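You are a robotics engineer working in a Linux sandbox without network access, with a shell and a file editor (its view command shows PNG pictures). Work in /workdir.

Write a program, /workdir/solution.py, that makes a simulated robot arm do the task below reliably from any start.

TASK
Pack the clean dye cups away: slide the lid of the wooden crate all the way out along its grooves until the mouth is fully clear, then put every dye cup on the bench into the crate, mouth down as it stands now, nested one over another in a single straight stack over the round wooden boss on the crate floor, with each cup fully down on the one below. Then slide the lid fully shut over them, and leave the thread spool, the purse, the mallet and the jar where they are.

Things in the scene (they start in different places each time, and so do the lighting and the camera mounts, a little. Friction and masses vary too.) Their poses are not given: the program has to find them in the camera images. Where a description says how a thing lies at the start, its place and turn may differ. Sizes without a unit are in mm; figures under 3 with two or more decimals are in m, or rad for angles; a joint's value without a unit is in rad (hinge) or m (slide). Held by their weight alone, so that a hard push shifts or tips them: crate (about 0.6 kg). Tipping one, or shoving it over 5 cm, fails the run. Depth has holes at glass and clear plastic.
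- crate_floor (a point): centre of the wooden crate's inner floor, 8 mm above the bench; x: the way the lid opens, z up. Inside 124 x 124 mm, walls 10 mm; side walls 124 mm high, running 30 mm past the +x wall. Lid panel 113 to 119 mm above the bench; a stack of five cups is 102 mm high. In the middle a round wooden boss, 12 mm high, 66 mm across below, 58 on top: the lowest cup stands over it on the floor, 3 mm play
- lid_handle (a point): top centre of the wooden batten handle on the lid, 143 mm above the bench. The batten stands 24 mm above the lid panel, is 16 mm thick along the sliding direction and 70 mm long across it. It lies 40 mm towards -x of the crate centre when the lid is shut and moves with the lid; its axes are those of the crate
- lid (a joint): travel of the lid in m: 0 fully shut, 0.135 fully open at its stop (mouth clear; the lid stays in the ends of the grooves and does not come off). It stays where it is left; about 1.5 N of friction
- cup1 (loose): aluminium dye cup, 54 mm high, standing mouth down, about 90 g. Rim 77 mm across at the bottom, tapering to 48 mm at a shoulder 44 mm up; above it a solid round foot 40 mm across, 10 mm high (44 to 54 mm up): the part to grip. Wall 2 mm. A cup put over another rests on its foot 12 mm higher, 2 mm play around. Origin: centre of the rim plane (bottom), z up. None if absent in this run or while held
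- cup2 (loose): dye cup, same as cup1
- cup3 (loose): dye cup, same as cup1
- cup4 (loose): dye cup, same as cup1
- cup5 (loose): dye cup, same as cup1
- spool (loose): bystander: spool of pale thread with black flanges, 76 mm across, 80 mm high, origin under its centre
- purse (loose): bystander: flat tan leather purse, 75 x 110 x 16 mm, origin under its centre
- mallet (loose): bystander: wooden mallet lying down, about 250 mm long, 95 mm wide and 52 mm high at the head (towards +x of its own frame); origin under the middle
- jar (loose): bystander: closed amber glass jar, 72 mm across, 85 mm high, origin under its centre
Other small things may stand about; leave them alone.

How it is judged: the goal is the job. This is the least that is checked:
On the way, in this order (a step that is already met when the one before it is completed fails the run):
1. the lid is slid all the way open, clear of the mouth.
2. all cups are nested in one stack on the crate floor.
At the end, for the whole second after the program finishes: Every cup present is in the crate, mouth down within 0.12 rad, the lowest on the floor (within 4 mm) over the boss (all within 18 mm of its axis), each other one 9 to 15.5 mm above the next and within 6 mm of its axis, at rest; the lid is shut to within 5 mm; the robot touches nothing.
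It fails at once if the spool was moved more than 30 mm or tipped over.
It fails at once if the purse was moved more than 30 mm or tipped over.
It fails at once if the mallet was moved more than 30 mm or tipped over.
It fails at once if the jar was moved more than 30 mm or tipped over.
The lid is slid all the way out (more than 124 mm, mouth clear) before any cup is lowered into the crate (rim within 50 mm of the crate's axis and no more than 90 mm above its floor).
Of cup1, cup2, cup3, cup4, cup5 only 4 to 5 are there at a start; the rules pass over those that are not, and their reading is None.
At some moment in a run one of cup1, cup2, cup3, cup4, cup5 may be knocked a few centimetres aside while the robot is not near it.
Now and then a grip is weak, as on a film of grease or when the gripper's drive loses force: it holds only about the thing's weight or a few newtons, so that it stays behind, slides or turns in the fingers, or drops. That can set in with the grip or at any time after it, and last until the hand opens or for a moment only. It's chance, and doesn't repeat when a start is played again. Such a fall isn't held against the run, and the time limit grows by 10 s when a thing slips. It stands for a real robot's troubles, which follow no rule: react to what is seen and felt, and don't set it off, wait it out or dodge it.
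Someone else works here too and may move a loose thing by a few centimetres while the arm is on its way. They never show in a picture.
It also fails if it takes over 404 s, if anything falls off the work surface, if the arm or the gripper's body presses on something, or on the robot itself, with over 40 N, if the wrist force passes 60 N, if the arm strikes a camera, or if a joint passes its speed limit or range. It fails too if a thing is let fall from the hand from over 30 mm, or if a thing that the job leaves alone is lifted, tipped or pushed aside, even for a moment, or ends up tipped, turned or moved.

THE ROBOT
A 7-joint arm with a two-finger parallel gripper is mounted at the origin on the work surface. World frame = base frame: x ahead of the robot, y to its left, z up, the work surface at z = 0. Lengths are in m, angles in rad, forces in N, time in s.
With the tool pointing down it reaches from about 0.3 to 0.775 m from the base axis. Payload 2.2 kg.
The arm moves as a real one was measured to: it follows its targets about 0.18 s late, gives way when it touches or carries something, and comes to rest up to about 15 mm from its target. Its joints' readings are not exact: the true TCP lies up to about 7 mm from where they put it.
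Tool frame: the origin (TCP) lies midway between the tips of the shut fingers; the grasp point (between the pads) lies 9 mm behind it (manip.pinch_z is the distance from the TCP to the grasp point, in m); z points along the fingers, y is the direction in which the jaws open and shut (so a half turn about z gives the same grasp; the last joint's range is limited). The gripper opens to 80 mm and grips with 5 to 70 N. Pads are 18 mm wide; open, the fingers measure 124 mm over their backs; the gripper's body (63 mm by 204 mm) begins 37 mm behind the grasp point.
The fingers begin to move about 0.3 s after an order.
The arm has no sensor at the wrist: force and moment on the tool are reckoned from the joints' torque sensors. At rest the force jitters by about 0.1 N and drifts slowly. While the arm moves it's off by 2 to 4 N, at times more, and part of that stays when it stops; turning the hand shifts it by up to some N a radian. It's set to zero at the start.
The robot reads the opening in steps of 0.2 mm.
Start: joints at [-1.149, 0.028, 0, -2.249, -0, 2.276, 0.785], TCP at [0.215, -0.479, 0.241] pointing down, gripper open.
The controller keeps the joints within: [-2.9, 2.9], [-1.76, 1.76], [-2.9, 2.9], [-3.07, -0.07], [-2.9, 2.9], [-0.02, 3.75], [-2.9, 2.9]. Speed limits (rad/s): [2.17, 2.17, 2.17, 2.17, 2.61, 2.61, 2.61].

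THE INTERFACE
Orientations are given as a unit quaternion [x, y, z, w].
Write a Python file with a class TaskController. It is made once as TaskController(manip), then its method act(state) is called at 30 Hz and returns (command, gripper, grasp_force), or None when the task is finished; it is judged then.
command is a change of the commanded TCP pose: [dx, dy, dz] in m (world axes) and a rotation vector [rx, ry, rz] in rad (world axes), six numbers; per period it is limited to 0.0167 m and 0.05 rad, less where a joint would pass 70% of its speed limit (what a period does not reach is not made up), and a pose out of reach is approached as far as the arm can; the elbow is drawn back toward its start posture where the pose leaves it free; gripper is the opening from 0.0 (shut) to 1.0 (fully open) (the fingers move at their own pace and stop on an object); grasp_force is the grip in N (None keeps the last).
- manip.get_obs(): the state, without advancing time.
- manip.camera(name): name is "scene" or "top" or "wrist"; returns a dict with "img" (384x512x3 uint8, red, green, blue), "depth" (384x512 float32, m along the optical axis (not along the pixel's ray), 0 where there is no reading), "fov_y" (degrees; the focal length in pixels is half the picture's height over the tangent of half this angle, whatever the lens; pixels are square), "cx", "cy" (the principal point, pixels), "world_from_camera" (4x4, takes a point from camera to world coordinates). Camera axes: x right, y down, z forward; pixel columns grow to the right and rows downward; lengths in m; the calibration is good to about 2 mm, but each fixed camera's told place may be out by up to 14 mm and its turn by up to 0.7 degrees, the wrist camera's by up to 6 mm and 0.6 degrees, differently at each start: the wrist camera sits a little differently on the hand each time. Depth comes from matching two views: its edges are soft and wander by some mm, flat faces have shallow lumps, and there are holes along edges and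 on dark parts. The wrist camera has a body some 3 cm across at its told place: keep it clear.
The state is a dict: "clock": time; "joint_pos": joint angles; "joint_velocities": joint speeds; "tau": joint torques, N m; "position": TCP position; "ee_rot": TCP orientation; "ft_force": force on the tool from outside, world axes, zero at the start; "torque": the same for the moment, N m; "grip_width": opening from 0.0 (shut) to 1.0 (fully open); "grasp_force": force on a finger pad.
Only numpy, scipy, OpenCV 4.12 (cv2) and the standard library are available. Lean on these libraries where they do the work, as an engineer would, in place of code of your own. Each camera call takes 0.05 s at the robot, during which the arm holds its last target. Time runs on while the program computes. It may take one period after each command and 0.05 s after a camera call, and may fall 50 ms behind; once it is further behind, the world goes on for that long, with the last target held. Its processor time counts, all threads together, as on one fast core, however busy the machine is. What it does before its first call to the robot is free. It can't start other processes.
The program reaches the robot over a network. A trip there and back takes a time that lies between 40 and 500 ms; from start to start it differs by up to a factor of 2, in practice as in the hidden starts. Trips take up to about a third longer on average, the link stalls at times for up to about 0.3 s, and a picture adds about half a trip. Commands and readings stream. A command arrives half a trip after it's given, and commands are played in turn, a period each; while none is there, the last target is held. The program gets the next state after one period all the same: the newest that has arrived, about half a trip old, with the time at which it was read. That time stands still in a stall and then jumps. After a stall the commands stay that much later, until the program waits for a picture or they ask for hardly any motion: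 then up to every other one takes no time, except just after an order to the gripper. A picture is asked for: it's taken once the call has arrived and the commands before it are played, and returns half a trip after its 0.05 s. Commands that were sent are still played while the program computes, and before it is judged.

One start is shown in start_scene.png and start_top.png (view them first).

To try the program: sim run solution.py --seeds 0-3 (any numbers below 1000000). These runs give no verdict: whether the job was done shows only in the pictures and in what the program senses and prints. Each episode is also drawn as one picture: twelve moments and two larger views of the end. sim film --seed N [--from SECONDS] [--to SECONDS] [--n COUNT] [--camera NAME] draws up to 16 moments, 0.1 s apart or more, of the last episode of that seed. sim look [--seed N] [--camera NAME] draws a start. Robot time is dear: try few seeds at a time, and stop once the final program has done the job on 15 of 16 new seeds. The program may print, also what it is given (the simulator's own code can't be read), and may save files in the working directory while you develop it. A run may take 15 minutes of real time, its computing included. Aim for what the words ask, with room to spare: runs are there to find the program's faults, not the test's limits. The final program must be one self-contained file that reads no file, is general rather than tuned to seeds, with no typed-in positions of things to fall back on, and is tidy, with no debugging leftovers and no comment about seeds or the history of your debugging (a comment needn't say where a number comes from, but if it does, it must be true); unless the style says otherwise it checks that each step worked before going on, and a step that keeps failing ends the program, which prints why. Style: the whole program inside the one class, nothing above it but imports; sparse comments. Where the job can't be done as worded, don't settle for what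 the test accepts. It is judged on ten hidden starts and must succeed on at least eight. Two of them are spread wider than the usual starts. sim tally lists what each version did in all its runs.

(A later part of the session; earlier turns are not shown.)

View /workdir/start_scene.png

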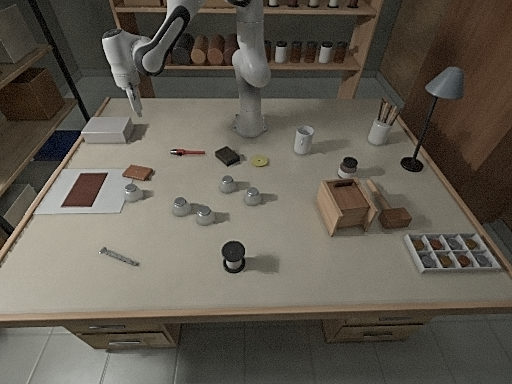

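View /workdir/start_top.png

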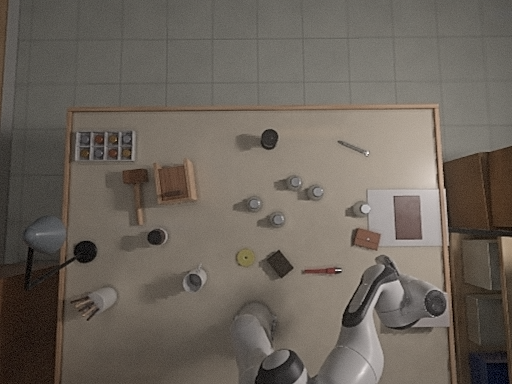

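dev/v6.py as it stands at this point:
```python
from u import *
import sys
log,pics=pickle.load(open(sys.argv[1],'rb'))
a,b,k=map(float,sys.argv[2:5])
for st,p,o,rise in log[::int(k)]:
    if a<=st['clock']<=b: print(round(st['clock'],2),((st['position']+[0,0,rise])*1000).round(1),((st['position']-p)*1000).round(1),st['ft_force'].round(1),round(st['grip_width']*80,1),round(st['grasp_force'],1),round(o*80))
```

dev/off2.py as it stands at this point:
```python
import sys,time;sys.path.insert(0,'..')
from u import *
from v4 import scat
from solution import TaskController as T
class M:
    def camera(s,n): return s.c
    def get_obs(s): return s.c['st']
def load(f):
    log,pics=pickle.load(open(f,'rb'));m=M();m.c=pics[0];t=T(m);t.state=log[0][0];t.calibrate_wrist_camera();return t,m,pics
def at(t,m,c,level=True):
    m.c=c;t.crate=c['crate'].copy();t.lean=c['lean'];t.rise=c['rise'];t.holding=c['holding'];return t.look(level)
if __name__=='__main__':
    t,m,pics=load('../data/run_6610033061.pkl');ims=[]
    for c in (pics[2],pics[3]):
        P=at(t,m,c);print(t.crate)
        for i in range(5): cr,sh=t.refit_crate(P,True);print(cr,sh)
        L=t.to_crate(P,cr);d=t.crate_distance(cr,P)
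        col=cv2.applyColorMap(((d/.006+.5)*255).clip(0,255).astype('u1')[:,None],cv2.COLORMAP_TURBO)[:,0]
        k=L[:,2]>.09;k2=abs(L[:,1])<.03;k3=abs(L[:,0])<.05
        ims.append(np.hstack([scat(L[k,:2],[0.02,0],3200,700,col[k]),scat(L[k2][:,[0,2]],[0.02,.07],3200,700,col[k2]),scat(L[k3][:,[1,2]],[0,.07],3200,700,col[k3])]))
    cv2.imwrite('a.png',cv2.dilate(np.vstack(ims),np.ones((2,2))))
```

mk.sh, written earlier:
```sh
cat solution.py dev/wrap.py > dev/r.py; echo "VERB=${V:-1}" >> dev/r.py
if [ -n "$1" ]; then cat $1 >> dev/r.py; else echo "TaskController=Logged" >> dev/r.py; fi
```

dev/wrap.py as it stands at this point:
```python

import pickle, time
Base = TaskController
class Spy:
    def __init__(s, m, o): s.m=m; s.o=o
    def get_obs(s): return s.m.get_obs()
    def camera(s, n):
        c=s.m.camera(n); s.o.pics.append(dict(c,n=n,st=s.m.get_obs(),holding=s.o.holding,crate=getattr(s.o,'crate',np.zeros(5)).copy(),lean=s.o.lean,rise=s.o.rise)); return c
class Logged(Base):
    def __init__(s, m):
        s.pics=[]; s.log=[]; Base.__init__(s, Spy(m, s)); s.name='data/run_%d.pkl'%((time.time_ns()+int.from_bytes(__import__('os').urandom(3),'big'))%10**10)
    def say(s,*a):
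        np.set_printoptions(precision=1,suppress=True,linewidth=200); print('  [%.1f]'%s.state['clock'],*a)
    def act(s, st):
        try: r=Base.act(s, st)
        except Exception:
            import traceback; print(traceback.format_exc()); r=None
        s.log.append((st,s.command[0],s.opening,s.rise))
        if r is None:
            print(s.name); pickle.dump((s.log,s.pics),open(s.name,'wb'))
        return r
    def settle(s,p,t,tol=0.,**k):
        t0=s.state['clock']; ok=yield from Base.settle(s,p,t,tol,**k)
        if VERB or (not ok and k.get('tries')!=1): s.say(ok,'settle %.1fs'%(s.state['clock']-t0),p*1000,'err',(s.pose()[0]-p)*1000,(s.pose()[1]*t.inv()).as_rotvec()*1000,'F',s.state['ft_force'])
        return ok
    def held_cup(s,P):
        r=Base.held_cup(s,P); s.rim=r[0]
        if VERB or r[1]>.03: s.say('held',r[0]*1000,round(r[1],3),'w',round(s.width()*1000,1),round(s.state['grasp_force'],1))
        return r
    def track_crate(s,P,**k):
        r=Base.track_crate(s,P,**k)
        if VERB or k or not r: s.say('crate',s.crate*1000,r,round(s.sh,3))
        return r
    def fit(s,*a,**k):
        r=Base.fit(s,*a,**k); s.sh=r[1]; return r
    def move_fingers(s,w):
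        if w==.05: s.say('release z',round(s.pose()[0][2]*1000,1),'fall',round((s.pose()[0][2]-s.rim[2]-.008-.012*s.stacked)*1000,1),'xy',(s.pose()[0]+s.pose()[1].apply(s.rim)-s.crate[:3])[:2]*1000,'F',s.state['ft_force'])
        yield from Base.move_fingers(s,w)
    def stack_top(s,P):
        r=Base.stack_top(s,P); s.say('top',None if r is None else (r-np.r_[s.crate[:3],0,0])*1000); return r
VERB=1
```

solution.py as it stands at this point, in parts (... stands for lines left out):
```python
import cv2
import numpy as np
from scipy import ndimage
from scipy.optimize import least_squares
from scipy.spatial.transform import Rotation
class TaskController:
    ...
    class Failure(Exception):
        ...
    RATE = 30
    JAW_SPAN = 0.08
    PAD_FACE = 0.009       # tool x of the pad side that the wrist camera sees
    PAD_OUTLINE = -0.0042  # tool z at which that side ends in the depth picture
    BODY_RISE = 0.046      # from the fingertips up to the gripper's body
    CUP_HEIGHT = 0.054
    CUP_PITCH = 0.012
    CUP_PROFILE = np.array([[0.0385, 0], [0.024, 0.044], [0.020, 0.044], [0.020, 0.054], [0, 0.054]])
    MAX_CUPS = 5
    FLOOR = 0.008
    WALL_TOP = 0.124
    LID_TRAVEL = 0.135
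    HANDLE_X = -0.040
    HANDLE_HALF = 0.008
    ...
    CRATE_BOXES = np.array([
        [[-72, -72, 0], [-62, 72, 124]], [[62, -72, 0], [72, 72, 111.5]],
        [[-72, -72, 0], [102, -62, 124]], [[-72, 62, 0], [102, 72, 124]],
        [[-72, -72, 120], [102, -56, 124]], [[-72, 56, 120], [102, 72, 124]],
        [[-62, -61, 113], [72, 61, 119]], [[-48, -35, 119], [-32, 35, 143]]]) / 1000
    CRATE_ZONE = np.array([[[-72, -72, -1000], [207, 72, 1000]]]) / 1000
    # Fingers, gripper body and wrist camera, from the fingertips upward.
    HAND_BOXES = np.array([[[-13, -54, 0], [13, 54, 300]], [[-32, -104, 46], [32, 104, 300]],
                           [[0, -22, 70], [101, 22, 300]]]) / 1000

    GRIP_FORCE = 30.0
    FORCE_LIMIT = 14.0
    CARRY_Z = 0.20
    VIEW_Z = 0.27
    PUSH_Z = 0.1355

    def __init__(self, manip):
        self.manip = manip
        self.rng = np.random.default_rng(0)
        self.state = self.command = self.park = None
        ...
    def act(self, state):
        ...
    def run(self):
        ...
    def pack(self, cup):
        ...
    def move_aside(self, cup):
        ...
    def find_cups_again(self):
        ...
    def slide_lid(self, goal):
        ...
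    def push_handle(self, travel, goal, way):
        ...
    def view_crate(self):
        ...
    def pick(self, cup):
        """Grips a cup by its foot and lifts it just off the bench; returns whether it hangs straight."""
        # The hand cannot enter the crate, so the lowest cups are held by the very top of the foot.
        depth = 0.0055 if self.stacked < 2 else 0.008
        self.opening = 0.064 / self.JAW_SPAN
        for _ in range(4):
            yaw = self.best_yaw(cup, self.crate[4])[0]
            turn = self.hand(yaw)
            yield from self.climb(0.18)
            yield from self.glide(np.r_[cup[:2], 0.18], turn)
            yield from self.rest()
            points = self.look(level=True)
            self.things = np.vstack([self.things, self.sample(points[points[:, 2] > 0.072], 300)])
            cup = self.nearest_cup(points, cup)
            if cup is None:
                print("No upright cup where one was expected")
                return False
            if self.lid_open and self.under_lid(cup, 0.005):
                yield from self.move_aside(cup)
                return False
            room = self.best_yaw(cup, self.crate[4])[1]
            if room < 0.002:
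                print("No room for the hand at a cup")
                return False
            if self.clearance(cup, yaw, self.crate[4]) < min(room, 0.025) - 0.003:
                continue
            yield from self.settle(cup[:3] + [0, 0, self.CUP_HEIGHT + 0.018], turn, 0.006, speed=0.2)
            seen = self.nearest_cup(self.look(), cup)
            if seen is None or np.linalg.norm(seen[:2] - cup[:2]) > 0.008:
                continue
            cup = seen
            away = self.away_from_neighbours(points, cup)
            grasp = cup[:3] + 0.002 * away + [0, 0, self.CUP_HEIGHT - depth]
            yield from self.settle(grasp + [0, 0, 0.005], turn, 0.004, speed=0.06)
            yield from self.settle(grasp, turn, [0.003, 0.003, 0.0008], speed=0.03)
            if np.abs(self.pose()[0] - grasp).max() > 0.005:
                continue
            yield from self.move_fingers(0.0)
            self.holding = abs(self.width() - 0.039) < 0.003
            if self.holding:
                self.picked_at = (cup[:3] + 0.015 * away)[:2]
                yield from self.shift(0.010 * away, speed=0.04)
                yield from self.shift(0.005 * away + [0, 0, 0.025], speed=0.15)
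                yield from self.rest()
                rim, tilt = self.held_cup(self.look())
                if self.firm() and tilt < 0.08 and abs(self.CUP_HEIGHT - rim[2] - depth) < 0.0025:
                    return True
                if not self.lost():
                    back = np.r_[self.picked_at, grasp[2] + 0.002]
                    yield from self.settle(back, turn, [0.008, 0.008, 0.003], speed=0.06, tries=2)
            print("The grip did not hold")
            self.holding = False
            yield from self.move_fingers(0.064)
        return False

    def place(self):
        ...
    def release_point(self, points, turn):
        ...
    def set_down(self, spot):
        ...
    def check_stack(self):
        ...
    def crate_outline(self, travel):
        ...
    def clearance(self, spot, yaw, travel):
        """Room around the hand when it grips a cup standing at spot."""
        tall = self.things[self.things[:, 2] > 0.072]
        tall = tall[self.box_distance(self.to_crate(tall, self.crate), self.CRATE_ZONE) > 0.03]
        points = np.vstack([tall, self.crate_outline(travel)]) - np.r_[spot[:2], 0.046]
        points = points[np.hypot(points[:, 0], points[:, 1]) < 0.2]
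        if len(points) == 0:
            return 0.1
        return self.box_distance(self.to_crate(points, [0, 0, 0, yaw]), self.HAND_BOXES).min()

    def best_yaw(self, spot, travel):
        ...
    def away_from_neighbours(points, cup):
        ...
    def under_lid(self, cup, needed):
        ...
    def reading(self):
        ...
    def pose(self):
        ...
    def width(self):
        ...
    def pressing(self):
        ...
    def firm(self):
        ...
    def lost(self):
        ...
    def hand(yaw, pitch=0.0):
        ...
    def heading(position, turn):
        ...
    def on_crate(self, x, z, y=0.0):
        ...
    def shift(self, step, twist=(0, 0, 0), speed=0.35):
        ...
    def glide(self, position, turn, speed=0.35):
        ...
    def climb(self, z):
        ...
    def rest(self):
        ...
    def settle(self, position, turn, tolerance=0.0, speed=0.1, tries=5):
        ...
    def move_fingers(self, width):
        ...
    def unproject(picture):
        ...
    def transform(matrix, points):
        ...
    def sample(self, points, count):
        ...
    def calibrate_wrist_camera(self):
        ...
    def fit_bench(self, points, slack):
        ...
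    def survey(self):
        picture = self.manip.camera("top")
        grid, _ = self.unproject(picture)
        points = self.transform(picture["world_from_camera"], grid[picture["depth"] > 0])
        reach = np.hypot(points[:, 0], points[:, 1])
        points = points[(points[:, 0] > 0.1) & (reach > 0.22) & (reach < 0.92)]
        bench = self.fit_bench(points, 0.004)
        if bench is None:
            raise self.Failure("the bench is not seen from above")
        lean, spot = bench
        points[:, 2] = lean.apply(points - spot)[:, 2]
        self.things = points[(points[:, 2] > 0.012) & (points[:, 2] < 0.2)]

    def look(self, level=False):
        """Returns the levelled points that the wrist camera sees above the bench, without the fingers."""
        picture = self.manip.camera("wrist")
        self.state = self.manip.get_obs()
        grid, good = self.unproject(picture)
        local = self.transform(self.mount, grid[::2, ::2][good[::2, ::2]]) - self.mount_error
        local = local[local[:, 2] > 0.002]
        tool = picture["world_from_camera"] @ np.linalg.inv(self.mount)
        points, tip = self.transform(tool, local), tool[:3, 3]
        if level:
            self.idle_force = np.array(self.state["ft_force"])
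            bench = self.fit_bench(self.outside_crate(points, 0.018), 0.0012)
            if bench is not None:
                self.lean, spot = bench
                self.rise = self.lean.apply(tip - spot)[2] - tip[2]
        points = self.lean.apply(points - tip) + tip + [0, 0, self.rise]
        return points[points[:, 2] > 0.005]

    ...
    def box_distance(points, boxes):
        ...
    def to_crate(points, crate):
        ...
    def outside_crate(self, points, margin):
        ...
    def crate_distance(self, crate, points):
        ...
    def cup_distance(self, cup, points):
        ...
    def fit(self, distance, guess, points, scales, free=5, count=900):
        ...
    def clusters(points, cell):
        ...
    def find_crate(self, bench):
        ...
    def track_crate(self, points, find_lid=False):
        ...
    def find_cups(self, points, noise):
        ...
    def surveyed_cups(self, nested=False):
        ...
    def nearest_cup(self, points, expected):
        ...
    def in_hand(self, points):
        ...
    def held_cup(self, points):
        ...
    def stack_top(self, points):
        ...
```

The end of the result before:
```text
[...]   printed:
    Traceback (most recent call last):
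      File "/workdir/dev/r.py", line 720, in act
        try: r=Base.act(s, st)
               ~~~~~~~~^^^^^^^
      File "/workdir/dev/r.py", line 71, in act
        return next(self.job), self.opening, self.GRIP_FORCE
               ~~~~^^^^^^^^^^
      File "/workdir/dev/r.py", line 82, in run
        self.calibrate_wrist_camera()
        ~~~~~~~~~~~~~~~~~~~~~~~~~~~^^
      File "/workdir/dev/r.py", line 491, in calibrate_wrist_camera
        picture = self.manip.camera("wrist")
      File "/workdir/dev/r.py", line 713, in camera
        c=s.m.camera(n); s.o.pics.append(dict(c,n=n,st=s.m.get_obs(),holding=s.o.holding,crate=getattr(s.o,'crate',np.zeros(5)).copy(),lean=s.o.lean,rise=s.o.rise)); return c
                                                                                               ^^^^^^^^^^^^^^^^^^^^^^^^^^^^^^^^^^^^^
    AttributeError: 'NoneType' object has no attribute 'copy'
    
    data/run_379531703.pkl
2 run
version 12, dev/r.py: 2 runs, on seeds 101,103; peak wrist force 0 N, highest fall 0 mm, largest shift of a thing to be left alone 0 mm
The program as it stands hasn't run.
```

```bash
cd /workdir; sed -i "s/getattr(s.o,'crate',np.zeros(5)).copy()/np.array(s.o.crate)/" dev/wrap.py; V=0 sh mk.sh dev/aw.py; sim run dev/r.py --seeds 101,103; sim tally | tail -2
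```

```text
seed 101: stopped at 250.77 s: the program stopped with an error, or used up its computing time (250.77 s, 2.94 s of it while the program computed)
  peaks (forces smoothed over 0.04 s; joint_speed as a share of its limit): {'wrist_N': 3.39, 'joint_speed': 0.58}; upsets: ['cup2 knocked at 25.5 s']
  printed:
    Traceback (most recent call last):
      File "/workdir/dev/r.py", line 725, in act
        print(s.name); pickle.dump((s.log,s.pics),open(s.name,'wb'))
                       ~~~~~~~~~~~^^^^^^^^^^^^^^^^^^^^^^^^^^^^^^^^^^
    OSError: [Errno 27] File too large
    Found the crate and 5 cups
      [7.8] crate [647.6 293.3  -0.3   0.9   5.7] True 0.998
    Lid at 5.7 mm
      [28.7] crate [647.4 292.9  -0.3  -4.3 135.3] True 0.998
    Lid at 135.3 mm
      [38.7] away [0. 0. 0.] 0
    The grip did not hold
      [54.5] away [0. 0. 0.] 0
    The grip did not hold
      [69.2] away [0. 0. 0.] 0
      [87.8] release z 78.6 fall 21.0 xy [1.8 0.9] F [-3.1 -3.5 -0.5]
      [91.5] top [-1.3  0.7  8.6 -3.1  4. ]
    1 stacked, the top rim 0.6 mm over the floor
      [97.9] away [0. 0. 0.] 0
      [117.4] release z 79.1 fall 9.8 xy [-1.6  0. ] F [-2.6 -1.7 -1.1]
      [121.2] top [-1.6 -0.4 20.6 -9.5  1.2]
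    2 stacked, the top rim 12.6 mm over the floor
      [128.1] away [0. 0. 0.] 0
      [148.4] release z 80.2 fall 1.3 xy [-1.6 -0.6] F [-3.9 -1.1  0.1]
      [152.2] top [-2.1 -1.3 32.6 -2.9  0. ]
    3 stacked, the top rim 24.6 mm over the floor
    No room for the hand at a cup
      [170.7] away [0. 0. 0.] 0
      [190.0] release z 92.7 fall 1.6 xy [-1.9 -1.1] F [-5.2 -3.3  0.2]
      [193.7] top [-2.  -1.6 44.5 -3.3  1.7]
    4 stacked, the top rim 36.5 mm over the floor
      [206.3] away [ 0.7  0.5 -0. ] 477
      [225.6] release z 104.2 fall 0.8 xy [-1.7 -1.1] F [-3.2 -2.3  0.4]
      [229.3] top [-2.  -1.7 56.6 -3.5 -2.1]
    5 stacked, the top rim 48.6 mm over the floor
      [232.2] crate [647.5 293.   -0.3  -4.2 133.5] True 0.997
    Lid at 133.5 mm
      [250.6] crate [647.6 293.   -0.3  -2.    0.6] True 0.998
    Lid at 0.6 mm
    Done: 5 cups packed
    data/run_1283969721.pkl
seed 103: ran (175.43 s, 2.46 s of it while the program computed)
  peaks (forces smoothed over 0.04 s; joint_speed as a share of its limit): {'wrist_N': 2.65, 'joint_speed': 0.37}; upsets: ['cup4 knocked at 19.6 s', 'cup1 was moved 18 mm at 24.8 s']
  printed:
    Found the crate and 5 cups
      [5.8] crate [394.3 259.6   0.1 126.5  17.5] True 0.997
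    Lid at 17.5 mm
      [20.9] crate [394.4 259.8   0.1 125.7 136.4] True 0.996
    Lid at 136.4 mm
      [26.1] away [0. 0. 0.] 0
      [41.4] release z 80.1 fall 22.8 xy [ 1.  -0.1] F [-2.1  2.  -1.6]
      [44.7] top [ 0.3 -1.1  8.4 -1.3 -3.1]
    1 stacked, the top rim 0.4 mm over the floor
      [54.1] away [0. 0. 0.] 0
      [70.8] release z 78.7 fall 9.5 xy [ 0.1 -1.5] F [-0.8  0.6 -3. ]
      [74.1] top [ 0.4 -3.1 20.4  0.9 -5.1]
    2 stacked, the top rim 12.4 mm over the floor
      [80.0] away [0. 0. 0.] 0
      [97.3] release z 80.5 fall 1.5 xy [-0.2 -1.8] F [-2.3  2.7 -0.9]
      [100.6] top [-0.  -3.5 32.5  5.8 -2.7]
    3 stacked, the top rim 24.5 mm over the floor
      [106.7] away [0. 0. 0.] 0
      [123.8] release z 91.7 fall 0.7 xy [ 0.2 -2.9] F [-1.6  0.4 -0.2]
      [127.0] top [ 0.5 -4.3 44.4 -2.7 -8.4]
    4 stacked, the top rim 36.4 mm over the floor
      [134.6] away [-0.3  0.9 -0. ] 487
      [152.3] release z 104.6 fall 1.8 xy [ 0.7 -2.5] F [-2.8  3.  -0.4]
      [155.5] top [ 1.1 -3.7 56.4  0.3 -7.7]
    5 stacked, the top rim 48.4 mm over the floor
      [157.6] crate [394.4 259.6   0.1 125.6 135.3] True 0.998
    Lid at 135.3 mm
      [173.7] crate [394.6 259.7   0.2 123.2   0.1] True 0.999
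    Lid at 0.1 mm
    Done: 5 cups packed
    data/run_1307491225.pkl
seed 101 drawn, picture: /workdir/pics/film_41_101.png
seed 103 drawn, picture: /workdir/pics/film_41_103.png
2 run
version 13, dev/r.py: 2 runs, on seeds 101,103; peak wrist force 3 N, highest fall 8 mm, largest shift of a thing to be left alone 1 mm
The program as it stands hasn't run.
```

```bash
cd /workdir/dev; cat > rec.py <<'E'
import pickle,sys
u=pickle._Unpickler(open('../data/run_1283969721.pkl','rb'))
try: u.load()
except Exception as e: print(repr(e))
st=[x for m in u.metastack+[u.stack] for x in m]
log=[x for x in st if isinstance(x,list) and len(x)>1000][0]
pics=[x for x in st if isinstance(x,dict) and 'rise' in x and 'img' in x]
print(len(log),len(pics));pickle.dump((log,pics),open('../data/rec.pkl','wb'))
E
python3 rec.py; python3 v6.py ../data/rec.pkl 41 48 8; echo; python3 v6.py ../data/rec.pkl 57 62 8
cat > off3.py <<'E'
from off2 import *
t,m,pics=load('../data/rec.pkl');things=None
for c in pics[1:]:
    if c['n']=='top': m.c=c;t.survey();continue
    P=at(t,m,c,False);t.state=c['st']
    if c['holding']: print(round(c['st']['clock'],1),t.held_cup(P),c['st']['grasp_force'])
    elif .17<t.pose()[0][2]<.19:
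        t.things=np.vstack([t.things,t.sample(P[P[:,2]>.072],300)])
        cup=t.nearest_cup(P,t.pose()[0]);tall=t.things[t.things[:,2]>.072];d=np.linalg.norm(tall[:,:2]-cup[:2],axis=1)
        print(round(c['st']['clock'],1),'hover',cup,t.best_yaw(cup,.135),(P[:,2]>.072).sum(),tall[np.argsort(d)[:4]].tolist())
E
python3 off3.py
```

```text
EOFError()
6433 46
41.11 [597.9  27.6  54.7] [-6.4  0.5  3.5] [ 1.7 -0.2 -0.1] 64.0 0.0 64
41.38 [597.9  27.8  54.6] [-8.2  1.2  9.1] [ 1.7 -0.1  0.5] 64.0 0.0 64
41.64 [597.9  27.8  54.6] [-8.2  1.3  9.1] [ 2.1 -0.4  0.7] 64.0 0.0 64
41.91 [597.9  27.6  51.6] [-8.3  1.   6.1] [ 1.6 -0.2  0.1] 64.0 0.0 64
42.17 [598.3  27.4  48.2] [-7.8  0.8  2.7] [-0.7  1.5  0.9] 64.0 0.0 64
42.43 [598.9  27.4  48.5] [-7.3  0.8  3. ] [0.3 0.9 0.8] 64.0 0.0 0
42.71 [598.9  27.4  48.5] [-7.3  0.8  3. ] [0.6 0.9 1. ] 64.0 0.0 0
42.98 [598.9  27.4  48.5] [-7.3  0.8  3. ] [0.6 1.2 0.9] 64.0 0.0 0
43.24 [598.9  27.4  48.5] [-7.3  0.8  3. ] [0.8 1.  1. ] 61.3 0.0 0
43.5 [599.   27.4  48.5] [-7.2  0.8  3. ] [0.7 1.2 0.1] 38.6 30.0 0
43.77 [599.   27.4  48.5] [-7.2  0.8  2.4] [0.7 1.1 0.3] 38.6 30.0 0
44.04 [599.   27.4  48.5] [ -7.2   0.8 -19.8] [0.7 1.1 0.6] 38.6 30.0 0
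44.31 [599.   27.4  48.5] [ -7.2   0.8 -22. ] [0.6 1.  0.5] 38.6 30.0 0
44.58 [602.5  27.6  52.3] [ -3.7   1.1 -18.3] [ 0.7  1.9 -1.8] 38.6 30.0 0
44.84 [605.6  28.   64.5] [-0.6  1.4 -6.1] [ 0.7  1.3 -3.5] 38.6 30.0 0
45.83 [605.5  27.9  65.3] [ 0.2  1.4 -2.9] [ 0.9  1.4 -3.9] 38.1 30.0 0
46.09 [605.5  27.9  65.3] [4.7 2.2 9.4] [ 0.9  1.7 -3.4] 38.1 30.0 0
46.36 [605.4  27.9  65.3] [4.8 2.2 9.7] [ 0.4  1.6 -3.6] 38.1 30.0 0
46.62 [603.7  27.5  62. ] [3.  1.8 6.4] [0.5 2.7 0. ] 38.1 30.0 0
46.89 [600.8  27.2  55.4] [ 0.1  1.5 -0.2] [0.6 3.  1.1] 38.1 30.0 0
47.16 [600.7  27.2  55.3] [0.8 1.7 4.7] [1.1 3.4 0.5] 38.1 30.0 0
47.42 [600.7  27.2  55.3] [0.8 1.7 4.7] [0.9 3.6 0.3] 38.1 30.0 0
47.69 [600.5  27.1  54.8] [0.6 1.6 4.1] [ 2.1  4.3 -0.5] 38.1 30.0 0
47.96 [599.1  26.9  51.7] [-0.8  1.4  1. ] [0.3 3.7 0.9] 38.1 30.0 0

57.18 [597.1  25.7  49.1] [-4.8  1.9  2.4] [0.5 0.9 0.6] 64.0 0.0 0
57.45 [597.1  25.7  49.1] [-4.8  1.9  2.4] [0.8 0.7 0.5] 64.0 0.0 0
57.72 [597.1  25.7  49.1] [-4.8  1.9  2.4] [0.6 0.7 0.5] 64.0 0.0 0
57.98 [597.1  25.8  49.1] [-4.8  1.9  2.4] [0.6 0.7 0.4] 52.4 0.0 0
58.25 [597.2  25.8  49.1] [-4.7  1.9  2.4] [-0.2  0.1  0.9] 38.6 30.0 0
58.52 [597.2  25.8  49.1] [-4.7  1.9 -5.1] [-0.1  0.1  0.8] 38.8 16.2 0
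58.78 [597.2  25.8  49.1] [ -4.7   1.9 -22.6] [0.1 0.1 0.7] 38.8 16.2 0
59.05 [597.2  25.8  49.2] [ -4.7   1.9 -22.5] [-0.4 -0.   0.5] 38.8 16.2 0
59.32 [600.9  26.   58.4] [ -1.    2.1 -13.3] [ 0.2  2.  -1.3] 38.8 16.2 0
59.58 [602.6  26.   66.8] [ 0.6  2.2 -4.9] [-0.1  1.2 -1.1] 38.8 16.2 0
60.56 [602.4  26.   66.7] [2.1 2.  2.3] [ 0.8  0.6 -2.7] 38.8 16.2 0
60.83 [602.4  26.   66.7] [ 4.1  1.8 11.4] [ 0.7  0.5 -2.7] 38.8 16.2 0
61.09 [602.1  26.   66.6] [ 3.8  1.7 11.3] [ 0.9 -0.2 -2.1] 38.8 16.2 0
61.36 [598.8  25.8  59.2] [0.5 1.5 3.9] [-0.7  1.4  0.2] 38.8 16.2 0
61.62 [597.   25.7  55.1] [-1.3  1.4 -0.2] [0.6 2.4 0.1] 38.8 16.2 0
61.89 [596.9  25.7  55.1] [-3.1  0.7  4.5] [1.  2.2 0.2] 38.8 16.2 0
32.1 hover [ 0.5984  0.0252 -0.0008  0.      0.    ] (np.float64(-1.6078653915693357), np.float64(0.008954858721414632)) 3 [[0.6020693824433468, 0.06607155446849212, 0.17220900780783888], [0.6007571983979836, 0.06730209600384168, 0.17060184620677454], [0.6000893473411513, 0.06821838196906801, 0.16976884832363745], [0.710408745017256, -0.0964990767914751, 0.07549736643549661]]
36.2 hover [0.6001 0.0264 0.0003 0.     0.    ] (np.float64(-1.5060634438169294), np.float64(0.007477656971572939)) 0 [[0.6020693824433468, 0.06607155446849212, 0.17220900780783888], [0.6007571983979836, 0.06730209600384168, 0.17060184620677454], [0.6000893473411513, 0.06821838196906801, 0.16976884832363745], [0.710408745017256, -0.0964990767914751, 0.07549736643549661]]
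45.8 (array([0.0007, 0.    , 0.0518]), np.float64(0.017650024174920564)) 29.999337047338486
52.0 hover [0.5984 0.0255 0.0002 0.     0.    ] (np.float64(-1.6073650996363271), np.float64(0.008651362073073876)) 0 [[0.6020693824433468, 0.06607155446849212, 0.17220900780783888], [0.6007571983979836, 0.06730209600384168, 0.17060184620677454], [0.6000893473411513, 0.06821838196906801, 0.16976884832363745], [0.710408745017256, -0.0964990767914751, 0.07549736643549661]]
60.4 (array([-0.0008,  0.    ,  0.0496]), np.float64(0.016769869129521192)) 16.175497071817517
66.7 hover [0.5952 0.0255 0.0004 0.     0.    ] (np.float64(-1.7072046592110248), np.float64(0.009143508902748919)) 0 [[0.6020693824433468, 0.06607155446849212, 0.17220900780783888], [0.6007571983979836, 0.06730209600384168, 0.17060184620677454], [0.6000893473411513, 0.06821838196906801, 0.16976884832363745], [0.710408745017256, -0.0964990767914751, 0.07549736643549661]]
75.1 (array([-0.001 ,  0.    ,  0.0495]), np.float64(0.017355621855642083)) 29.999435171484947
80.5 (array([-0.0011,  0.0002,  0.0496]), np.float64(0.021151608554587455)) 29.99940499663353
83.1 (array([-0.001 , -0.    ,  0.0496]), np.float64(0.011339553614956959)) 29.999536871910095
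95.4 hover [ 0.5732 -0.1654 -0.0002  0.      0.    ] (np.float64(-0.030827677201521686), np.float64(0.047095248211975596)) 0 [[0.6939292793315468, -0.12705417134035646, 0.07205001907864057], [0.6975322617057891, -0.1352280051010055, 0.07627474519024031], [0.6970141348925143, -0.1264246302657856, 0.07846685721690713], [0.7023201905962446, -0.14399365220482355, 0.07453201566967795]]
105.2 (array([0.0006, 0.0001, 0.0491]), np.float64(0.018884356373447358)) 29.999784529209137
110.2 (array([ 0.0005, -0.0002,  0.0492]), np.float64(0.014388011619167664)) 29.999797716736794
112.7 (array([0.0007, 0.0002, 0.0491]), np.float64(0.014898530265287233)) 29.999830350279808
125.6 hover [ 0.4    -0.2499 -0.0008  0.      0.    ] (np.float64(-0.008437292089002901), np.float64(0.1)) 0 [[0.23964417342922434, -0.4312952726261021, 0.18091629840109918], [0.2172912328744698, -0.428623852703027, 0.14564593678266263], [0.220842702114063, -0.45228871928714776, 0.10293046785581643], [0.22247968481578873, -0.46121069623590377, 0.08995149650225659]]
135.5 (array([ 0.0009, -0.0001,  0.0467]), np.float64(0.02164567905715451)) 29.999966640025377
141.2 (array([0.0009, 0.0003, 0.0467]), np.float64(0.020234730607396743)) 29.999492950737476
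143.7 (array([0.001 , 0.0001, 0.0468]), np.float64(0.013470098833939272)) 29.999698754400015
156.9 hover [ 0.4786 -0.3369 -0.0003  0.      0.    ] (np.float64(1.3366620538570846), np.float64(-0.005793145494379169)) 2 [[0.47459095460491413, -0.3628520307758188, 0.1780265036405153], [0.4697903764731317, -0.2951230618485624, 0.17658538944175234], [0.23964417342922434, -0.4312952726261021, 0.18091629840109918], [0.2865094912639147, -0.5175073457109602, 0.10473424490582878]]
164.7 hover [ 0.4819 -0.3351  0.0003  0.      0.    ] (np.float64(-1.0575882889687234), np.float64(0.01019849693103208)) 1 [[0.4653490346229033, -0.295947524701321, 0.1782330151434691], [0.2811110652035065, -0.48590741380765157, 0.15052461838413633], [0.25785444452728956, -0.45255587871912895, 0.17488236597357568], [0.2761525450813668, -0.4888085766436087, 0.1433020947685792]]
168.0 hover [ 0.482  -0.3341  0.0004  0.      0.    ] (np.float64(-1.056022822165919), np.float64(0.00940273008207318)) 0 [[0.4653490346229033, -0.295947524701321, 0.1782330151434691], [0.2811110652035065, -0.48590741380765157, 0.15052461838413633], [0.25785444452728956, -0.45255587871912895, 0.17488236597357568], [0.2761525450813668, -0.4888085766436087, 0.1433020947685792]]
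177.8 (array([ 0.0002, -0.    ,  0.0471]), np.float64(0.022565216796436218)) 29.999745190143585
183.8 (array([0.0002, 0.0002, 0.047 ]), np.float64(0.024749430220910508)) 29.999359846115112
186.2 (array([0.0003, 0.    , 0.0473]), np.float64(0.015974962168421827)) 29.999373704195023
199.5 hover [ 0.425  -0.5119  0.0003  0.      0.    ] (np.float64(-1.4278451091022855), np.float64(0.012652742860529934)) 1 [[0.42046665185665194, -0.46743051255078005, 0.17724918714376758], [0.29425940885184565, -0.5260832757002687, 0.15698444153198593], [0.28932389406515613, -0.5514534714849095, 0.09149091133280932], [0.28055323154367556, -0.4986460124517393, 0.11973164428655342]]
203.6 hover [ 0.4298 -0.5086  0.0005  0.      0.    ] (np.float64(-1.3191986929068749), np.float64(0.010177459915618636)) 0 [[0.42046665185665194, -0.46743051255078005, 0.17724918714376758], [0.29425940885184565, -0.5260832757002687, 0.15698444153198593], [0.28932389406515613, -0.5514534714849095, 0.09149091133280932], [0.28055323154367556, -0.4986460124517393, 0.11973164428655342]]
212.7 (array([ 0.0015, -0.0002,  0.0472]), np.float64(0.025984910825179997)) 29.99847762286663
219.5 (array([0.0015, 0.    , 0.0472]), np.float64(0.022167500357749025)) 29.998630788177252
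221.8 (array([ 0.0016, -0.0001,  0.0474]), np.float64(0.01260894465561784)) 29.998206663876772
```

```bash
cd /workdir; python3 - <<'E'
s=open('solution.py').read()
def rep(a,b):
    global s
    assert s.count(a)==1,a
    s=s.replace(a,b)
rep("""            self.things = np.vstack([self.things, self.sample(points[points[:, 2] > 0.072], 300)])
""","""            for tall in self.clusters(points[(points[:, 2] > self.TALL) & (points[:, 2] < 0.15)], 0.006):
                if len(tall) > 30:
                    self.things = np.vstack([self.things, self.sample(tall, 200)])
""")
rep("self.things[self.things[:, 2] > 0.072]","self.things[self.things[:, 2] > self.TALL]")
rep("    CARRY_Z = 0.20\n","    TALL = 0.072  # things above this height are in the hand's way at a cup\n    CARRY_Z = 0.20\n")
rep("""        grid, _ = self.unproject(picture)
        points = self.transform(picture["world_from_camera"], grid[picture["depth"] > 0])
""","""        grid, good = self.unproject(picture)
        grid = self.transform(picture["world_from_camera"], grid)
        points = grid[good | ((picture["depth"] > 0) & (grid[..., 2] < self.TALL))]
""")
open('solution.py','w').write(s)
E
cd dev; cat > off4.py <<'E'
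from off2 import *
for f in sorted(glob.glob('../data/run_*'))+['../data/rec.pkl']:
    try: t,m,pics=load(f);m.c=pics[1]
    except Exception: continue
    t.survey();t.crate=t.find_crate(t.things);c=t.surveyed_cups();T_=t.things
    print(len(c),(t.crate-pics[2]['crate'])*1000,((T_[:,2]>.072)&(T_[:,1]<-.35)&(T_[:,0]>.2)).sum())
E
python3 off4.py; cd ..; sim run solution.py --seeds 104-107 | grep -v "stacked, the top rim"
```

```text
5 [-1.8626 -4.5607  0.     47.1587  2.9149] 0
4 [-0.6218  0.0652  0.      2.501   0.6165] 2
5 [-0.23    0.7552  0.     -0.4982 -1.0468] 0
4 [  2.8757  -0.1447   0.     -21.0293  -2.9249] 1
5 [  1.7969   0.6167   0.     -13.1766  -1.5617] 0
4 [  2.8757  -0.1447   0.     -21.0293  -2.9249] 1
5 [ -9.4983   0.8697   0.     -36.8522   9.1272] 0
5 [  5.762   -1.1016   0.     -60.2155  -6.0261] 0
5 [-1.1024 -4.3721  0.     -0.9104  0.2588] 0
5 [  1.7969   0.6167   0.     -13.1766  -1.5617] 0
5 [ -1.1277  -2.2718   0.     -11.7075   0.3783] 1
5 [-1.1024 -4.3721  0.     -0.9104  0.2588] 0
5 [-2.9454  1.0773  0.     39.7065  3.054 ] 0
4 [-0.6218  0.0652  0.      2.501   0.6165] 2
4 [-0.6218  0.0652  0.      2.501   0.6165] 2
5 [  9.3401   0.8457   0.     -16.8203  -9.6749] 0
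seed 104: ran (186.96 s, 2.37 s of it while the program computed)
  peaks (forces smoothed over 0.04 s; joint_speed as a share of its limit): {'wrist_N': 2.79, 'joint_speed': 0.3}; upsets: ['cup1 knocked at 24.3 s']
  printed:
    Found the crate and 5 cups
    Lid at 7.5 mm
    Lid at 135.3 mm
    Lid at 135.0 mm
    Lid at 0.2 mm
    Done: 5 cups packed
seed 105: ran (194.95 s, 2.3 s of it while the program computed)
  peaks (forces smoothed over 0.04 s; joint_speed as a share of its limit): {'wrist_N': 7.23, 'joint_speed': 0.41}; upsets: ['cup3 knocked at 24.4 s', 'cup1 was moved 29 mm at 31.0 s']
  printed:
    Found the crate and 5 cups
    Lid at 7.5 mm
    Lid at 135.2 mm
    The grip did not hold
    Lid at 134.8 mm
    Lid at 0.1 mm
    Done: 5 cups packed
seed 106: ran (227.68 s, 2.29 s of it while the program computed)
  peaks (forces smoothed over 0.04 s; joint_speed as a share of its limit): {'wrist_N': 2.7, 'joint_speed': 0.32}; upsets: ['cup2 knocked at 43.8 s']
  printed:
    Found the crate and 5 cups
    Lid at 19.3 mm
    Lid at 135.2 mm
    The grip did not hold
    The grip did not hold
    Lid at 135.8 mm
    Lid at 0.2 mm
    Done: 5 cups packed
seed 107: ran (192.58 s, 2.33 s of it while the program computed)
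  peaks (forces smoothed over 0.04 s; joint_speed as a share of its limit): {'wrist_N': 2.57, 'joint_speed': 0.45}; upsets: ['cup2 knocked at 43.0 s']
  printed:
    Found the crate and 5 cups
    Lid at 9.9 mm
    Lid at 134.2 mm
    Lid at 134.8 mm
    Lid at 0.5 mm
    Done: 5 cups packed
seed 104 drawn, picture: /workdir/pics/film_45_104.png
seed 105 drawn, picture: /workdir/pics/film_45_105.png
seed 106 drawn, picture: /workdir/pics/film_45_106.png
seed 107 drawn, picture: /workdir/pics/film_45_107.png
4 run
```

```bash
cd /workdir; sim film --seed 105 --from 28 --to 43 --n 16 --camera wrist; cd dev; cat > off5.py <<'E'
from off2 import *
rng=np.random.default_rng(1)
for f in sorted(glob.glob('../data/run_*'))+['../data/rec.pkl']:
    try: t,m,pics=load(f);m.c=pics[1]
    except Exception: continue
    t.survey();of=t.fit;L=[]
    def fit(*a,**k):
        r=of(*a,**k);L.append(np.sqrt(np.mean(a[0](r[0],a[2])**2))*1000);return r
    t.fit=fit;t.find_crate(t.things);t.fit=of
    c=[c for c in pics[2:] if c['n']=='wrist' and c['st']['position'][2]>.24][0]
    P=at(t,m,c);t.track_crate(P,True);t.track_crate(P,True);ref=t.crate.copy();E=[]
    for i in range(10):
        t.crate=ref+rng.uniform(-1,1,5)*[.025,.022,0,.08,.01];ok=t.track_crate(P,True)
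        e=abs(t.crate-ref)[[0,1,4]].max()*1000;E.append(e if ok else -1)
    print(np.sort(L)[:2].round(1),np.round(E,1))
E
python3 off5.py
```

View /workdir/pics/part_11_105.png

```text
picture: /workdir/pics/part_11_105.png
[1.9 4.1] [0.1 0.1 0.1 0.2 0.1 0.2 0.  0.3 0.  0.1]
[1.9 4.2] [0.1 0.2 0.3 0.3 0.3 0.1 0.3 0.2 0.1 0.3]
[2. 4.] [0.1 0.1 0.1 0.1 0.1 0.1 0.1 0.1 0.1 0.1]
[2.  4.1] [0.1 0.1 0.1 0.1 0.2 0.1 0.2 0.2 0.1 0.1]
[2.  4.3] [0.1 0.1 0.2 0.1 0.2 0.1 0.2 0.2 0.1 0.1]
[2.  4.1] [0.2 0.1 0.2 0.1 0.1 0.1 0.1 0.1 0.2 0.2]
[1.9 4.4] [0.1 0.3 0.1 0.5 0.2 0.1 0.2 0.2 0.2 0.2]
[2.  4.6] [0.  0.1 0.2 0.1 0.1 0.1 0.1 0.1 0.  0. ]
[2.  4.3] [0.  0.1 0.1 0.1 0.1 0.1 0.  0.1 0.  0. ]
[2.  4.3] [0.1 0.1 0.1 0.1 0.1 0.1 0.1 0.2 0.  0.2]
[2.  4.3] [0.2 0.1 0.1 0.2 0.1 0.1 0.1 0.1 0.1 0.1]
[2.  4.3] [0.2 0.1 0.1 0.1 0.1 0.2 0.1 0.1 9.3 0.1]
[1.9 4.1] [0.3 0.2 0.2 0.2 0.1 0.2 0.4 0.2 0.3 0.2]
[1.9 4.2] [0.  0.2 0.1 0.1 0.1 0.1 0.1 0.2 0.1 0.1]
[1.9 4.2] [0.2 0.3 0.3 0.3 0.2 0.2 0.2 0.1 0.4 0.3]
[1.9 4.2] [0.1 0.1 0.1 0.  0.2 0.2 0.3 0.2 0.2 0.1]
```

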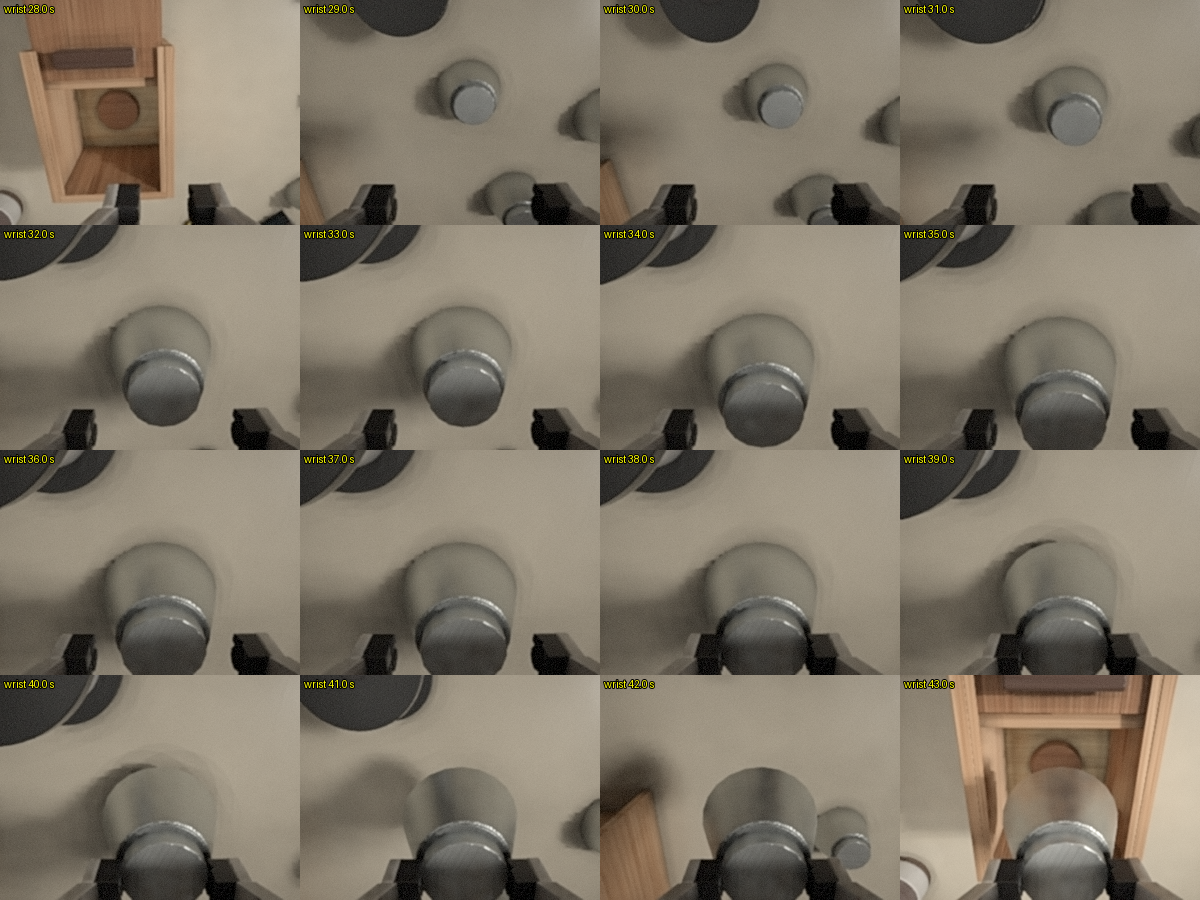

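```bash
cd /workdir; sim run solution.py --seeds 108-111 | grep -v "^    [1-3] stacked"; sim tally | tail -1
```

```text
seed 108: ran (191.23 s, 2.58 s of it while the program computed)
  peaks (forces smoothed over 0.04 s; joint_speed as a share of its limit): {'wrist_N': 2.54, 'joint_speed': 0.35}; upsets: ['cup1 was moved 27 mm at 25.0 s', 'cup3 knocked at 45.2 s']
  printed:
    Found the crate and 5 cups
    Lid at 4.9 mm
    Lid at 136.1 mm
    4 stacked, the top rim 36.4 mm over the floor
    5 stacked, the top rim 48.5 mm over the floor
    Lid at 134.3 mm
    Lid at 0.5 mm
    Done: 5 cups packed
seed 109: ran (184.97 s, 2.01 s of it while the program computed)
  peaks (forces smoothed over 0.04 s; joint_speed as a share of its limit): {'wrist_N': 3.53, 'joint_speed': 0.32}
  printed:
    Found the crate and 4 cups
    Lid at 11.9 mm
    Lid at 134.9 mm
    The grip did not hold
    4 stacked, the top rim 36.6 mm over the floor
    Lid at 135.2 mm
    Lid at 0.5 mm
    Done: 4 cups packed
seed 110: ran (195.52 s, 2.18 s of it while the program computed)
  peaks (forces smoothed over 0.04 s; joint_speed as a share of its limit): {'wrist_N': 3.73, 'joint_speed': 0.57}; upsets: ['cup3 knocked at 41.3 s']
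  printed:
    Found the crate and 5 cups
    Lid at 4.6 mm
    Lid at 135.0 mm
    4 stacked, the top rim 36.3 mm over the floor
    5 stacked, the top rim 48.4 mm over the floor
    Lid at 134.5 mm
    Lid at -0.3 mm
    Done: 5 cups packed
seed 111: ran (182.3 s, 2.24 s of it while the program computed)
  peaks (forces smoothed over 0.04 s; joint_speed as a share of its limit): {'wrist_N': 2.6, 'joint_speed': 0.31}; upsets: ['cup1 knocked at 10.8 s']
  printed:
    Found the crate and 5 cups
    Lid at 15.3 mm
    Lid at 134.8 mm
    4 stacked, the top rim 36.6 mm over the floor
    5 stacked, the top rim 48.5 mm over the floor
    Lid at 133.6 mm
    Lid at 0.0 mm
    Done: 5 cups packed
seed 108 drawn, picture: /workdir/pics/film_49_108.png
seed 109 drawn, picture: /workdir/pics/film_49_109.png
seed 110 drawn, picture: /workdir/pics/film_49_110.png
seed 111 drawn, picture: /workdir/pics/film_49_111.png
4 run
version 14, solution.py as it stands: 8 runs, on seeds 104-111; peak wrist force 7 N, highest fall 14 mm, largest shift of a thing to be left alone 0 mm
```

```bash
cd /workdir; sim run solution.py --seeds 112-115 | grep -v "^    [1-3] stacked"; sim tally | tail -1
```

```text
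seed 112: ran (198.85 s, 2.33 s of it while the program computed)
  peaks (forces smoothed over 0.04 s; joint_speed as a share of its limit): {'wrist_N': 2.97, 'joint_speed': 0.32}; upsets: ['cup1 knocked at 45.0 s']
  printed:
    Found the crate and 5 cups
    Lid at 1.6 mm
    Lid at 135.5 mm
    4 stacked, the top rim 36.5 mm over the floor
    5 stacked, the top rim 48.5 mm over the floor
    Lid at 134.3 mm
    Lid at 0.7 mm
    Done: 5 cups packed
seed 113: ran (173.35 s, 2.13 s of it while the program computed)
  peaks (forces smoothed over 0.04 s; joint_speed as a share of its limit): {'wrist_N': 2.68, 'joint_speed': 0.31}
  printed:
    Found the crate and 5 cups
    Lid at 9.0 mm
    Lid at 134.6 mm
    4 stacked, the top rim 36.6 mm over the floor
    5 stacked, the top rim 48.4 mm over the floor
    Lid at 135.3 mm
    Lid at 0.1 mm
    Done: 5 cups packed
seed 114: ran (199.05 s, 2.26 s of it while the program computed)
  peaks (forces smoothed over 0.04 s; joint_speed as a share of its limit): {'wrist_N': 3.85, 'joint_speed': 0.42}; upsets: ['cup2 knocked at 7.5 s']
  printed:
    Found the crate and 5 cups
    Lid at 11.9 mm
    Lid at 134.8 mm
    4 stacked, the top rim 36.6 mm over the floor
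    5 stacked, the top rim 48.4 mm over the floor
    Lid at 134.7 mm
    Lid at 0.4 mm
    Done: 5 cups packed
seed 115: ran (162.58 s, 1.91 s of it while the program computed)
  peaks (forces smoothed over 0.04 s; joint_speed as a share of its limit): {'wrist_N': 2.84, 'joint_speed': 0.36}; upsets: ['cup1 knocked at 37.0 s']
  printed:
    Found the crate and 4 cups
    Lid at 0.1 mm
    Lid at 134.9 mm
    4 stacked, the top rim 36.5 mm over the floor
    Lid at 135.9 mm
    Lid at 0.6 mm
    Done: 4 cups packed
seed 112 drawn, picture: /workdir/pics/film_53_112.png
seed 113 drawn, picture: /workdir/pics/film_53_113.png
seed 114 drawn, picture: /workdir/pics/film_53_114.png
seed 115 drawn, picture: /workdir/pics/film_53_115.png
4 run
version 14, solution.py as it stands: 12 runs, on seeds 104-115; peak wrist force 7 N, highest fall 14 mm, largest shift of a thing to be left alone 0 mm
```

```bash
cd /workdir; sim run solution.py --seeds 116-119 | grep -v "^    [1-3] stacked"; sim tally | tail -1; python3 -c "
import cv2,glob,numpy as np
o=[]
for s in range(104,120):
    a=cv2.imread(glob.glob('pics/film_*_%d.png'%s)[0]);w=cv2.resize(a[675:,:600],(240,180));t=cv2.resize(a[775:1075,670:1130],(276,180));o.append(np.hstack([w,t]))
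cv2.imwrite('dev/a.png',np.vstack([np.hstack(o[i:i+4]) for i in range(0,16,4)]))"
```

View /workdir/dev/a.png

```text
seed 116: ran (163.64 s, 1.93 s of it while the program computed)
  peaks (forces smoothed over 0.04 s; joint_speed as a share of its limit): {'wrist_N': 2.67, 'joint_speed': 0.32}; upsets: ['cup3 knocked at 39.5 s']
  printed:
    Found the crate and 4 cups
    Lid at 10.4 mm
    Lid at 134.5 mm
    4 stacked, the top rim 36.5 mm over the floor
    Lid at 135.4 mm
    Lid at 0.3 mm
    Done: 4 cups packed
seed 117: ran (178.98 s, 1.97 s of it while the program computed)
  peaks (forces smoothed over 0.04 s; joint_speed as a share of its limit): {'wrist_N': 2.96, 'joint_speed': 0.4}; upsets: ['cup1 knocked at 41.6 s', 'cup1 was moved 29 mm at 41.8 s']
  printed:
    Found the crate and 4 cups
    Lid at 10.3 mm
    Lid at 136.0 mm
    4 stacked, the top rim 36.4 mm over the floor
    Lid at 135.2 mm
    Lid at -0.2 mm
    Done: 4 cups packed
seed 118: ran (176.36 s, 1.89 s of it while the program computed)
  peaks (forces smoothed over 0.04 s; joint_speed as a share of its limit): {'wrist_N': 3.12, 'joint_speed': 0.43}; upsets: ['cup2 knocked at 19.7 s', 'cup1 was moved 15 mm at 62.3 s']
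  printed:
    Found the crate and 4 cups
    Lid at 10.7 mm
    Lid at 134.4 mm
    4 stacked, the top rim 36.4 mm over the floor
    Lid at 134.5 mm
    Lid at 0.6 mm
    Done: 4 cups packed
seed 119: ran (163.31 s, 2.78 s of it while the program computed)
  peaks (forces smoothed over 0.04 s; joint_speed as a share of its limit): {'wrist_N': 3.86, 'joint_speed': 0.54}; upsets: ['cup1 was moved 27 mm at 28.7 s', 'cup4 knocked at 39.9 s']
  printed:
    Found the crate and 4 cups
    Lid at 15.1 mm
    Lid at 135.1 mm
    4 stacked, the top rim 36.4 mm over the floor
    Lid at 134.9 mm
    Lid at 0.6 mm
    Done: 4 cups packed
seed 116 drawn, picture: /workdir/pics/film_57_116.png
seed 117 drawn, picture: /workdir/pics/film_57_117.png
seed 118 drawn, picture: /workdir/pics/film_57_118.png
seed 119 drawn, picture: /workdir/pics/film_57_119.png
4 run
version 14, solution.py as it stands: 16 runs, on seeds 104-119; peak wrist force 7 N, highest fall 14 mm, largest shift of a thing to be left alone 0 mm
```

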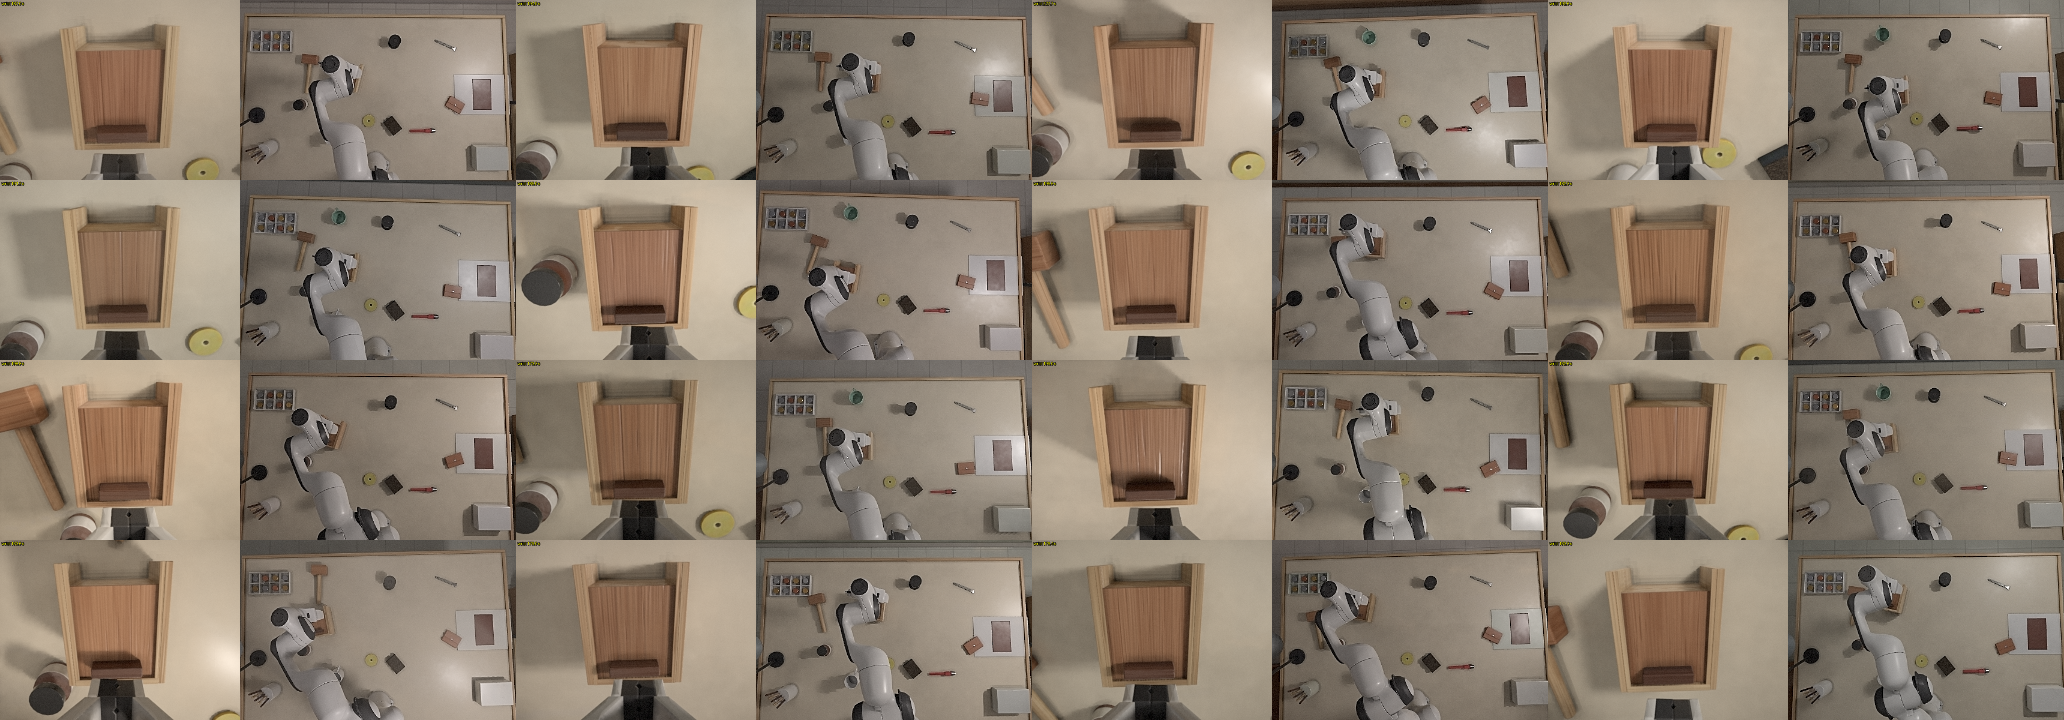

